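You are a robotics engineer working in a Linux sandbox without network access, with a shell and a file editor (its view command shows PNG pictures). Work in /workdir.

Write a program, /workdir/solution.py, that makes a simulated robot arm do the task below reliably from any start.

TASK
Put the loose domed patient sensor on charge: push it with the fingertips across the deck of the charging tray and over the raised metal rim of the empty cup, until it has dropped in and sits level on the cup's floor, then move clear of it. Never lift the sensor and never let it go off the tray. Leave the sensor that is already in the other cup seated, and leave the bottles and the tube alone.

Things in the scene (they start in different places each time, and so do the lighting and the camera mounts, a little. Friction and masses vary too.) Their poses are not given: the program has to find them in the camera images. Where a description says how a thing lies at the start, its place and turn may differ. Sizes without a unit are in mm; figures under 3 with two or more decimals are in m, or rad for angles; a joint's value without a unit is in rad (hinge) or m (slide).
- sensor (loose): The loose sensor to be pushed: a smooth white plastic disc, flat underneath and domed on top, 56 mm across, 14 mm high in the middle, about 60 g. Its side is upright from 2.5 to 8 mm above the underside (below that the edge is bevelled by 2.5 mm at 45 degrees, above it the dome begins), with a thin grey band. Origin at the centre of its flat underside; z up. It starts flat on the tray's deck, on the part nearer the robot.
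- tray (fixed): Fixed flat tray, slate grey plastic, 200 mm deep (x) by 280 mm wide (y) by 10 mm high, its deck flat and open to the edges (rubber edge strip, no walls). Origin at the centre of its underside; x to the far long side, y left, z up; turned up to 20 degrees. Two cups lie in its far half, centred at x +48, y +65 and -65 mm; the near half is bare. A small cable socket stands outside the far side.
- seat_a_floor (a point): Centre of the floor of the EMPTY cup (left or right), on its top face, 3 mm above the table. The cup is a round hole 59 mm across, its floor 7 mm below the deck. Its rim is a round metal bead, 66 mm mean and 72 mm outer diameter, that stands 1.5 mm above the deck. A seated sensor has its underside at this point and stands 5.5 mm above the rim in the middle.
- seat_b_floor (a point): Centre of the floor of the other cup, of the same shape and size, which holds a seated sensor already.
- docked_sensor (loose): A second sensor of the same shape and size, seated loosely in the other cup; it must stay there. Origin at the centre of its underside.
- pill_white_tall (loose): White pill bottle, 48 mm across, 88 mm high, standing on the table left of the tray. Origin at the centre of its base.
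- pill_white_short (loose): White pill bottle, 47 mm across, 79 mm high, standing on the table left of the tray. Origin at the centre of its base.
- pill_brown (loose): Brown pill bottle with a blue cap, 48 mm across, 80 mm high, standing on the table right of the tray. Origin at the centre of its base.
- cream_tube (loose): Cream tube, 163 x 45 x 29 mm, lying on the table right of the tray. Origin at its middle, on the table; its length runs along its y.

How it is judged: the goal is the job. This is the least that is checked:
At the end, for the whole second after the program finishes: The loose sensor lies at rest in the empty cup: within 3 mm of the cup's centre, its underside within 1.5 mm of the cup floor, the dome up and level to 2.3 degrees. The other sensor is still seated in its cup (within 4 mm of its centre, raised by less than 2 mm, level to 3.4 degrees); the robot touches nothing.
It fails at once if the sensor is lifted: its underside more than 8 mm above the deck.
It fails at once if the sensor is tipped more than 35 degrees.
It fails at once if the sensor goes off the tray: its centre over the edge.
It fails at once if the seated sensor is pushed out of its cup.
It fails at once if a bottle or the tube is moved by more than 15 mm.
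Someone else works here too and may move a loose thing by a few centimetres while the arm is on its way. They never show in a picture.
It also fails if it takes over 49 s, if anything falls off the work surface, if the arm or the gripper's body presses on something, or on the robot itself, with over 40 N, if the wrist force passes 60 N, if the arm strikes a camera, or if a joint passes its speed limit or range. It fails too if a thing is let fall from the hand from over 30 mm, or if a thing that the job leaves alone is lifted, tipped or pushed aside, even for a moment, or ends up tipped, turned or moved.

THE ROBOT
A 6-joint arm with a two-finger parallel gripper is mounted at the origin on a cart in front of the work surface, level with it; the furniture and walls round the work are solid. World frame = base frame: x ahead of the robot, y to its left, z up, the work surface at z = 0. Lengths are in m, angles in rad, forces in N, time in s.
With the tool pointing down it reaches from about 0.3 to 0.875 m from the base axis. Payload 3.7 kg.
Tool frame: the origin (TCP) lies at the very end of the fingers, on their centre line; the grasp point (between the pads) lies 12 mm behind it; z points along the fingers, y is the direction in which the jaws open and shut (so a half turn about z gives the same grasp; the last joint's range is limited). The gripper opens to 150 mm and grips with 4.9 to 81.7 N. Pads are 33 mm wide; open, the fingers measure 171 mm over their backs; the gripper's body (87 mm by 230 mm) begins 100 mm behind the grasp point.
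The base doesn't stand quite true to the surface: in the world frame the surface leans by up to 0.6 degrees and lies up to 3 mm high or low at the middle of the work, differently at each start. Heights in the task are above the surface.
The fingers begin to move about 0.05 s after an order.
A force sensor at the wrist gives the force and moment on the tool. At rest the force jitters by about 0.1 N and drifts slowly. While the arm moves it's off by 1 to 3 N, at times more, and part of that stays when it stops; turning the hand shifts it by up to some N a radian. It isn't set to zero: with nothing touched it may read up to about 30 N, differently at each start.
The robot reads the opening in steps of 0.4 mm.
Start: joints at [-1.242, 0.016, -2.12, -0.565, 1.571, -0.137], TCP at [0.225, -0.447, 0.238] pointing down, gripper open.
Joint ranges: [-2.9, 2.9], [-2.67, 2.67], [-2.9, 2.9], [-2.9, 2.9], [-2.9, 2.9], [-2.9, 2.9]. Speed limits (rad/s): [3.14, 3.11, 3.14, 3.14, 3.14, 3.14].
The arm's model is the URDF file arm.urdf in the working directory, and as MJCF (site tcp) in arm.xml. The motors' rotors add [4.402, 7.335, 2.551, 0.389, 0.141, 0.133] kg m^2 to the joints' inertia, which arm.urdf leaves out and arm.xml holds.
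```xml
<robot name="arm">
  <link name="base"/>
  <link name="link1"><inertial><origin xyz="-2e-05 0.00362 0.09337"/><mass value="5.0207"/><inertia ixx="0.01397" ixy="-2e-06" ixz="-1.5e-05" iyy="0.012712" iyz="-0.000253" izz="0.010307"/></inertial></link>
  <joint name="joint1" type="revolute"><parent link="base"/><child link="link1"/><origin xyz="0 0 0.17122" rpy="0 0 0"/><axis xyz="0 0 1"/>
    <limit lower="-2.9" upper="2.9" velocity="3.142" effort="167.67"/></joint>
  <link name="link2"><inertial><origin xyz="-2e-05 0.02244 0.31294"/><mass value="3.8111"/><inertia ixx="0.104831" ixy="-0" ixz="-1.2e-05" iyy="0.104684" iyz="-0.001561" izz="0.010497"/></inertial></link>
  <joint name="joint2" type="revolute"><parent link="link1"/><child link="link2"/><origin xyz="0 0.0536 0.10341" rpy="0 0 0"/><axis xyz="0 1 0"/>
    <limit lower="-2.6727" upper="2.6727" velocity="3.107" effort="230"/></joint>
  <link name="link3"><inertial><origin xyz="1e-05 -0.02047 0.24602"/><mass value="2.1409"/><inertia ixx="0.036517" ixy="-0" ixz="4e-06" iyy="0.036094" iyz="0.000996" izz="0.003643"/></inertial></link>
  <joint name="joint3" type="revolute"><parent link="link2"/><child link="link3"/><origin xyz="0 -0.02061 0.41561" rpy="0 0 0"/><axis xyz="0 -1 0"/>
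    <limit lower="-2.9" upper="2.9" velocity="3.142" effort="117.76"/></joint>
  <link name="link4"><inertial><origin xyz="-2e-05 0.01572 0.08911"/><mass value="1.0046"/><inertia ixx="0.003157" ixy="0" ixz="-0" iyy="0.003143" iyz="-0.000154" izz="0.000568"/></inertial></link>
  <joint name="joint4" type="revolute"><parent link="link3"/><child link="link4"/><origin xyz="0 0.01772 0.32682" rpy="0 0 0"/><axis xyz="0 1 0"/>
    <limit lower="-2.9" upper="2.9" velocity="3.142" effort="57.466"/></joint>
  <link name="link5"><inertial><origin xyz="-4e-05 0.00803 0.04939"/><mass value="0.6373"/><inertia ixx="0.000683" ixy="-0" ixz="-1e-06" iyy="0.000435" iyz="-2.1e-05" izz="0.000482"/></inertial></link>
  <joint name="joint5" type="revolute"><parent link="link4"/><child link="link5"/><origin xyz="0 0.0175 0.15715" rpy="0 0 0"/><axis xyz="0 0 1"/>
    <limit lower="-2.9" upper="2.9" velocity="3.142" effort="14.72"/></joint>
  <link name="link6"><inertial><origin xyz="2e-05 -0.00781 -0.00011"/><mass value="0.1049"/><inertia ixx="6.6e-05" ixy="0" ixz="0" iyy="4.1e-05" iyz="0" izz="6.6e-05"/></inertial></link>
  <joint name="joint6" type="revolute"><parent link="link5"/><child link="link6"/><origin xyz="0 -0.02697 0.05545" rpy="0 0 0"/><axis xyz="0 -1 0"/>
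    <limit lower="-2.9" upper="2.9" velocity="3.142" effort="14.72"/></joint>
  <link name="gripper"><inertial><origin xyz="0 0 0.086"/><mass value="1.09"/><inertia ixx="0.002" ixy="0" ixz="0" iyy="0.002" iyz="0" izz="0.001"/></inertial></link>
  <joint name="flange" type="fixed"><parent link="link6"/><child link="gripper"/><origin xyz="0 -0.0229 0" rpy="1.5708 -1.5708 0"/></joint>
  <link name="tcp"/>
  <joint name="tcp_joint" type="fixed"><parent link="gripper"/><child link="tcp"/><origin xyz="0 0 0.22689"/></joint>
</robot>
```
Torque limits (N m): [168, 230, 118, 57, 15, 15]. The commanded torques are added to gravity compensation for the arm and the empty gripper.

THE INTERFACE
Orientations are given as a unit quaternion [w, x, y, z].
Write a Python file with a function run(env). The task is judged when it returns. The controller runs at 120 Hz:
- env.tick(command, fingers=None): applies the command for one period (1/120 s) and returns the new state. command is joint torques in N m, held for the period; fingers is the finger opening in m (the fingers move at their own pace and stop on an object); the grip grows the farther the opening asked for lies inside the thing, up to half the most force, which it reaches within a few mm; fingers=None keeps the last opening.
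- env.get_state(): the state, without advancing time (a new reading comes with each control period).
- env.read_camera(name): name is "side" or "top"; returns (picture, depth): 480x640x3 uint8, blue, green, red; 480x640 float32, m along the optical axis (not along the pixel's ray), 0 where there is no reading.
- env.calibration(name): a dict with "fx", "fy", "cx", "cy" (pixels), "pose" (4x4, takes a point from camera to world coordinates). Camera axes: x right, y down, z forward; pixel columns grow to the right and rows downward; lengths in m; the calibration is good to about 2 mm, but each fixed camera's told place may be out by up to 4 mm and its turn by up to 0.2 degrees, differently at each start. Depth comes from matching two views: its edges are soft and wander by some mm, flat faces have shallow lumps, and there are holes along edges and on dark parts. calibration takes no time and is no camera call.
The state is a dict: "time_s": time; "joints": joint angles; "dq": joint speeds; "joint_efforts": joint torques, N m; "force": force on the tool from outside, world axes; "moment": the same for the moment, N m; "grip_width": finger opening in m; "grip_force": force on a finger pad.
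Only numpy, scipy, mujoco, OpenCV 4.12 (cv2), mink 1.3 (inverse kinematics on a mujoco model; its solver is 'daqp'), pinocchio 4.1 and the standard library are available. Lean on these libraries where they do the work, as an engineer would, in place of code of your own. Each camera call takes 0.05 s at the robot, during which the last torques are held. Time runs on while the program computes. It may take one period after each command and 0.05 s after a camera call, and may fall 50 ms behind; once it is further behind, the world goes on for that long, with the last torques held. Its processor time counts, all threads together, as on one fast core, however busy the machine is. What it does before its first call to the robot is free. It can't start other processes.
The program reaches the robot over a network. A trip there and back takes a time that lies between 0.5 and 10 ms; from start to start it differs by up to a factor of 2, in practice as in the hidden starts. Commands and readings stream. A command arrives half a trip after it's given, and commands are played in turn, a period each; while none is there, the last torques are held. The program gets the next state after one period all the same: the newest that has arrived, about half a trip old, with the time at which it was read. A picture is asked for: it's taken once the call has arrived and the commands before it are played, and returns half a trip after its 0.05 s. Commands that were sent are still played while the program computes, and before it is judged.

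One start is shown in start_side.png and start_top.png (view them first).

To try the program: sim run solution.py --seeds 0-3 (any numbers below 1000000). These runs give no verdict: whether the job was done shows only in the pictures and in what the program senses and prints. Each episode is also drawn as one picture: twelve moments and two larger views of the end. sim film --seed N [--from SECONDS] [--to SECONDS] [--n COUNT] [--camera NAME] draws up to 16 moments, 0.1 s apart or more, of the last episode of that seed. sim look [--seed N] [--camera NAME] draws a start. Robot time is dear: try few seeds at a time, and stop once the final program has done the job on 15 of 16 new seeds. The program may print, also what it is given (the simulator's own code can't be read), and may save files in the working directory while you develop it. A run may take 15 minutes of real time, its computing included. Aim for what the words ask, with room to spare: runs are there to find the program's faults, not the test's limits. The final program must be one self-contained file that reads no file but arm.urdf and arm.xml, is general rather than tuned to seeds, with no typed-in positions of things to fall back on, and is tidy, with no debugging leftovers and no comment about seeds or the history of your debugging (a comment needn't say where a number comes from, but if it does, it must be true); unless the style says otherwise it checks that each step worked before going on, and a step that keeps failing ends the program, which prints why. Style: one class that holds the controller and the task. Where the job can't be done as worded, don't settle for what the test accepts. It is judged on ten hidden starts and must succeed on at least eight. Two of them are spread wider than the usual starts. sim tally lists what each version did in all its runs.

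View /workdir/start_side.png

View /workdir/start_top.png

```bash
cd /workdir; ls -la; cat arm.xml; sim --help; sim run --help; nproc
```

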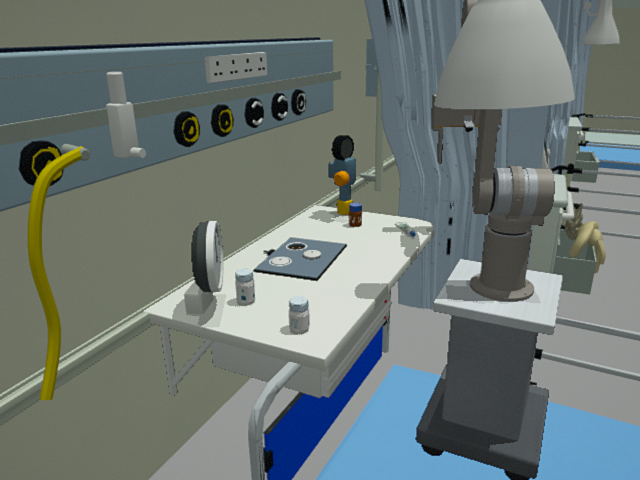

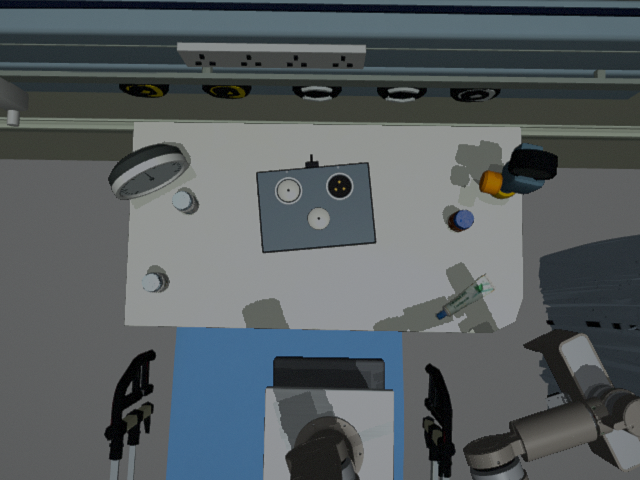

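```text
total 820
drwxr-xr-x  3 agent agent   4096 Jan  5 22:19 .
drwxr-xr-x 23 root  root    4096 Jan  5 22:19 ..
-rw-r--r--  1 agent agent   3048 Jan  1  1970 arm.urdf
-rw-r--r--  1 agent agent   2086 Jan  1  1970 arm.xml
drwxr-xr-x  2 agent agent   4096 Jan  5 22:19 pics
-rw-r--r--  1 agent agent 429145 Jan  1  1970 start_side.png
-rw-r--r--  1 agent agent 387696 Jan  1  1970 start_top.png
<mujoco model="arm">
  <compiler angle="radian" eulerseq="XYZ"/>
  <worldbody>
    <body name="link1" pos="0 0 0.17122" euler="0 0 0">
      <joint name="joint1" axis="0 0 1" range="-2.9 2.9" armature="4.4"/>
      <inertial pos="-2e-05 0.00362 0.09337" mass="5.0207" fullinertia="0.01397 0.012712 0.010307 -2e-06 -1.5e-05 -0.000253"/>
      <body name="link2" pos="0 0.0536 0.10341" euler="0 0 0">
        <joint name="joint2" axis="0 1 0" range="-2.6727 2.6727" armature="7.33"/>
        <inertial pos="-2e-05 0.02244 0.31294" mass="3.8111" fullinertia="0.104831 0.104684 0.010497 -0 -1.2e-05 -0.001561"/>
        <body name="link3" pos="0 -0.02061 0.41561" euler="0 0 0">
          <joint name="joint3" axis="0 -1 0" range="-2.9 2.9" armature="2.55"/>
          <inertial pos="1e-05 -0.02047 0.24602" mass="2.1409" fullinertia="0.036517 0.036094 0.003643 -0 4e-06 0.000996"/>
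          <body name="link4" pos="0 0.01772 0.32682" euler="0 0 0">
            <joint name="joint4" axis="0 1 0" range="-2.9 2.9" armature="0.389"/>
            <inertial pos="-2e-05 0.01572 0.08911" mass="1.0046" fullinertia="0.003157 0.003143 0.000568 0 -0 -0.000154"/>
            <body name="link5" pos="0 0.0175 0.15715" euler="0 0 0">
              <joint name="joint5" axis="0 0 1" range="-2.9 2.9" armature="0.141"/>
              <inertial pos="-4e-05 0.00803 0.04939" mass="0.6373" fullinertia="0.000683 0.000435 0.000482 -0 -1e-06 -2.1e-05"/>
              <body name="link6" pos="0 -0.02697 0.05545" euler="0 0 0">
                <joint name="joint6" axis="0 -1 0" range="-2.9 2.9" armature="0.133"/>
                <inertial pos="2e-05 -0.00781 -0.00011" mass="0.1049" fullinertia="6.6e-05 4.1e-05 6.6e-05 0 0 0"/>
                <body name="gripper" pos="0 -0.0229 0" euler="1.5708 -1.5708 0">
                  <inertial pos="0 0 0.086" mass="1.09" diaginertia="0.002 0.002 0.001"/>
                  <site name="tcp" pos="0 0 0.22689"/>
                </body>
              </body>
            </body>
          </body>
        </body>
      </body>
    </body>
  </worldbody>
</mujoco>usage: sim [-h] {run,look,film,tally} ...

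positional arguments:
  {run,look,film,tally}

options:
  -h, --help            show this help message and exit
usage: sim run [-h] [--seeds SEEDS] [--film] program

positional arguments:
  program

options:
  -h, --help     show this help message and exit
  --seeds SEEDS
  --film
4
```

```bash
cd /workdir; mkdir -p data; cat > grab.py <<'E'
import numpy as np, pickle, time, os
def run(env):
    d={'cal':{n:env.calibration(n) for n in('top','side')},'st':env.get_state()}
    d['top']=[env.read_camera('top') for _ in range(4)]
    d['side']=[env.read_camera('side') for _ in range(2)]
    k='%.5f'%d['cal']['top']['pose'][0][3]
    pickle.dump(d,open(f'data/g_{k}.pkl','wb'))
    print(k,d['cal'],d['st'])
E
sim run grab.py --seeds 0-5; ls data pics; sim look --help; sim film --help
```

```text
seed 0: ran (1.65 s)
  peaks (forces smoothed over 0.04 s; joint_speed as a share of its limit): {'wrist_N': 0.02, 'joint_speed': 0.0}
  printed:
    0.40712 {'top': {'fx': 559.4732363051464, 'fy': 559.4732363051464, 'cx': 317.49301114538986, 'cy': 236.59109467784688, 'pose': array([[ 0.00410141, -0.99703142,  0.07688648,  0.40712064],
           [-0.99998428, -0.00379521,  0.00412813,  0.04003323],
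           [-0.00382408, -0.07690221, -0.99703131,  1.4158103 ],
           [ 0.        ,  0.        ,  0.        ,  1.        ]])}, 'side': {'fx': 532.3017512887465, 'fy': 532.3017512887465, 'cx': 324.67891723054, 'cy': 248.65344075383825, 'pose': array([[-0.90810224, -0.13869821,  0.39511155, -0.16012826],
           [-0.41839806,  0.33912597, -0.84257738,  1.41236037],
           [-0.01712862, -0.93046031, -0.36599211,  0.64975994],
           [ 0.        ,  0.        ,  0.        ,  1.        ]])}} {'time_s': 0.0, 'joints': array([-1.241811  ,  0.01639569, -2.12044651, -0.56426287,  1.57080154,
           -0.13683072]), 'dq': array([ 8.78107861e-04, -5.07363347e-04, -1.77428592e-03, -7.34881023e-04,
           -1.46115331e-03, -5.88987083e-05]), 'joint_efforts': array([-4.69278218e-02, -1.71632393e+01,  1.68103622e+01, -4.78031931e+00,
           -5.57583140e-03,  2.20774298e-03]), 'force': array([ 2.60624373,  5.02384597, -8.41587597]), 'moment': array([ 0.15588091, -0.01037736,  0.04342012]), 'grip_force': 0.0, 'grip_width': 0.150136}
seed 1: ran (1.64 s)
  peaks (forces smoothed over 0.04 s; joint_speed as a share of its limit): {'wrist_N': 0.02, 'joint_speed': 0.0}
  printed:
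    0.42080 {'top': {'fx': 559.4732363051464, 'fy': 559.4732363051464, 'cx': 317.49301114538986, 'cy': 236.59109467784688, 'pose': array([[-0.01931152, -0.99879448,  0.04512917,  0.42080424],
           [-0.99978819,  0.01897009, -0.00798167,  0.03724029],
           [ 0.00711594, -0.04527375, -0.99894927,  1.41074292],
           [ 0.        ,  0.        ,  0.        ,  1.        ]])}, 'side': {'fx': 532.3017512887465, 'fy': 532.3017512887465, 'cx': 324.67891723054, 'cy': 248.65344075383825, 'pose': array([[-9.13604585e-01, -1.54482504e-01,  3.76114103e-01,
            -1.37208048e-01],
           [-4.06603795e-01,  3.47399664e-01, -8.44977412e-01,
             1.42151894e+00],
           [-1.27686046e-04, -9.24904660e-01, -3.80199098e-01,
             6.66659314e-01],
           [ 0.00000000e+00,  0.00000000e+00,  0.00000000e+00,
             1.00000000e+00]])}} {'time_s': 0.0, 'joints': array([-1.24180036,  0.01641073, -2.12046503, -0.56427784,  1.5708007 ,
           -0.1367927 ]), 'dq': array([-3.29536258e-04,  3.43576865e-04, -1.51534294e-03, -8.10638010e-05,
            1.89884511e-03,  1.46583653e-03]), 'joint_efforts': array([ 1.36532963e-01, -1.72438437e+01,  1.67837365e+01, -4.77468346e+00,
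            1.43374685e-02,  5.44324601e-03]), 'force': array([ 0.75218004, -4.77893691, -2.16986569]), 'moment': array([0.02371652, 0.01088044, 0.00329238]), 'grip_force': 0.0, 'grip_width': 0.150136}
seed 2: ran (1.65 s)
  peaks (forces smoothed over 0.04 s; joint_speed as a share of its limit): {'wrist_N': 0.02, 'joint_speed': 0.0}
  printed:
    0.39112 {'top': {'fx': 559.4732363051464, 'fy': 559.4732363051464, 'cx': 317.49301114538986, 'cy': 236.59109467784688, 'pose': array([[-0.02906549, -0.99673469,  0.0753336 ,  0.39111637],
           [-0.99951196,  0.02984398,  0.00922869,  0.01993374],
           [-0.01144681, -0.0750286 , -0.99711568,  1.43595354],
           [ 0.        ,  0.        ,  0.        ,  1.        ]])}, 'side': {'fx': 532.3017512887465, 'fy': 532.3017512887465, 'cx': 324.67891723054, 'cy': 248.65344075383825, 'pose': array([[-0.90594961, -0.13588108,  0.40098833, -0.13934928],
           [-0.42249571,  0.35151504, -0.83542477,  1.4102858 ],
           [-0.02743501, -0.92626859, -0.37586409,  0.6648218 ],
           [ 0.        ,  0.        ,  0.        ,  1.        ]])}} {'time_s': 0.0, 'joints': array([-1.24177588,  0.01640923, -2.12045762, -0.56426458,  1.57079118,
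           -0.13678121]), 'dq': array([-0.00054759, -0.0007467 ,  0.00108627,  0.00062214,  0.00105323,
           -0.00134159]), 'joint_efforts': array([-8.99293784e-02, -1.71607081e+01,  1.68156852e+01, -4.78105172e+00,
           -8.22724298e-03, -4.31941889e-03]), 'force': array([-0.19473117, -1.82965763, -7.21949838]), 'moment': array([ 0.05427861, -0.10297585,  0.02648757]), 'grip_force': 0.0, 'grip_width': 0.150136}
seed 3: ran (1.65 s)
  peaks (forces smoothed over 0.04 s; joint_speed as a share of its limit): {'wrist_N': 0.03, 'joint_speed': 0.0}
  printed:
    0.39493 {'top': {'fx': 559.4732363051464, 'fy': 559.4732363051464, 'cx': 317.49301114538986, 'cy': 236.59109467784688, 'pose': array([[-0.01252754, -0.99741416,  0.07076763,  0.39492648],
           [-0.99989615,  0.01300008,  0.00622066,  0.02523072],
           [-0.00712456, -0.07068235, -0.99747343,  1.42874328],
           [ 0.        ,  0.        ,  0.        ,  1.        ]])}, 'side': {'fx': 532.3017512887465, 'fy': 532.3017512887465, 'cx': 324.67891723054, 'cy': 248.65344075383825, 'pose': array([[-0.89470992, -0.18054479,  0.40853119, -0.1670359 ],
           [-0.446333  ,  0.32707803, -0.83295067,  1.40964808],
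           [ 0.01676332, -0.92759018, -0.37322306,  0.64829682],
           [ 0.        ,  0.        ,  0.        ,  1.        ]])}} {'time_s': 0.0, 'joints': array([-1.24178842,  0.01640997, -2.12046905, -0.5642671 ,  1.57082954,
           -0.13680027]), 'dq': array([-0.00083462,  0.00090845,  0.00016664,  0.00096941, -0.0003503 ,
           -0.00093065]), 'joint_efforts': array([-1.71886375e-01, -1.73180699e+01,  1.67554182e+01, -4.76536270e+00,
           -1.44554576e-02, -1.03098382e-03]), 'force': array([ 2.36810851, -0.01172871,  0.21684109]), 'moment': array([-0.01188003, -0.02918397,  0.02648405]), 'grip_force': 0.0, 'grip_width': 0.150136}
seed 4: ran (1.66 s)
  peaks (forces smoothed over 0.04 s; joint_speed as a share of its limit): {'wrist_N': 0.04, 'joint_speed': 0.0}
  printed:
    0.41918 {'top': {'fx': 559.4732363051464, 'fy': 559.4732363051464, 'cx': 317.49301114538986, 'cy': 236.59109467784688, 'pose': array([[-0.03154954, -0.99682838,  0.07306035,  0.41918223],
           [-0.99947087,  0.03088551, -0.01020111,  0.03745076],
           [ 0.00791225, -0.07334353, -0.99727535,  1.41111041],
           [ 0.        ,  0.        ,  0.        ,  1.        ]])}, 'side': {'fx': 532.3017512887465, 'fy': 532.3017512887465, 'cx': 324.67891723054, 'cy': 248.65344075383825, 'pose': array([[-0.89912045, -0.18516076,  0.39660801, -0.14968993],
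           [-0.43666077,  0.3170088 , -0.84192208,  1.42428825],
           [ 0.0301627 , -0.93017252, -0.36588153,  0.66710667],
           [ 0.        ,  0.        ,  0.        ,  1.        ]])}} {'time_s': 0.0, 'joints': array([-1.24179654,  0.01641245, -2.12045954, -0.56425507,  1.57080473,
           -0.13680116]), 'dq': array([-0.00018613,  0.00044918, -0.00052214, -0.00078795, -0.00081075,
            0.00035811]), 'joint_efforts': array([ 1.11732007e-01, -1.72981440e+01,  1.67630793e+01, -4.77079873e+00,
            5.74757139e-04, -3.19608167e-03]), 'force': array([-5.89118605, -0.49071942, -1.78314927]), 'moment': array([-0.02278232,  0.15757271,  0.05237971]), 'grip_force': 0.0, 'grip_width': 0.150136}
seed 5: ran (1.66 s)
  peaks (forces smoothed over 0.04 s; joint_speed as a share of its limit): {'wrist_N': 0.02, 'joint_speed': 0.0}
  printed:
    0.38496 {'top': {'fx': 559.4732363051464, 'fy': 559.4732363051464, 'cx': 317.49301114538986, 'cy': 236.59109467784688, 'pose': array([[-0.01850846, -0.99628352,  0.0841224 ,  0.38496443],
           [-0.99980765,  0.01898849,  0.00490981,  0.02316712],
           [-0.00648892, -0.08401535, -0.99644333,  1.43618757],
           [ 0.        ,  0.        ,  0.        ,  1.        ]])}, 'side': {'fx': 532.3017512887465, 'fy': 532.3017512887465, 'cx': 324.67891723054, 'cy': 248.65344075383825, 'pose': array([[-0.91172292, -0.13743342,  0.38713481, -0.13053618],
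           [-0.41012097,  0.35889191, -0.8384494 ,  1.40555158],
           [-0.02370858, -0.92320564, -0.38357431,  0.65808643],
           [ 0.        ,  0.        ,  0.        ,  1.        ]])}} {'time_s': 0.0, 'joints': array([-1.24178926,  0.01639291, -2.12046682, -0.56428775,  1.57081194,
           -0.13681938]), 'dq': array([ 4.79330984e-04,  1.87886314e-03, -8.75257914e-04, -1.56675728e-03,
            5.32763923e-04, -8.49035083e-05]), 'joint_efforts': array([-7.91400304e-02, -1.71253319e+01,  1.68291047e+01, -4.77934257e+00,
           -1.31455444e-02,  2.59094572e-03]), 'force': array([ 1.15571223, -5.91126397, -1.15363025]), 'moment': array([-0.41908606, -0.05396956, -0.15653438]), 'grip_force': 0.0, 'grip_width': 0.150136}
6 run
data:
g_0.38496.pkl
g_0.39112.pkl
g_0.39493.pkl
g_0.40712.pkl
g_0.41918.pkl
g_0.42080.pkl

pics:
usage: sim look [-h] [--seed SEED] [--camera CAMERA]

options:
  -h, --help       show this help message and exit
  --seed SEED
  --camera CAMERA
usage: sim film [-h] [--seed SEED] [--from START] [--to STOP] [--n N]
                [--camera CAMERA]

options:
  -h, --help       show this help message and exit
  --seed SEED
  --from START
  --to STOP
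  --n N
  --camera CAMERA
```

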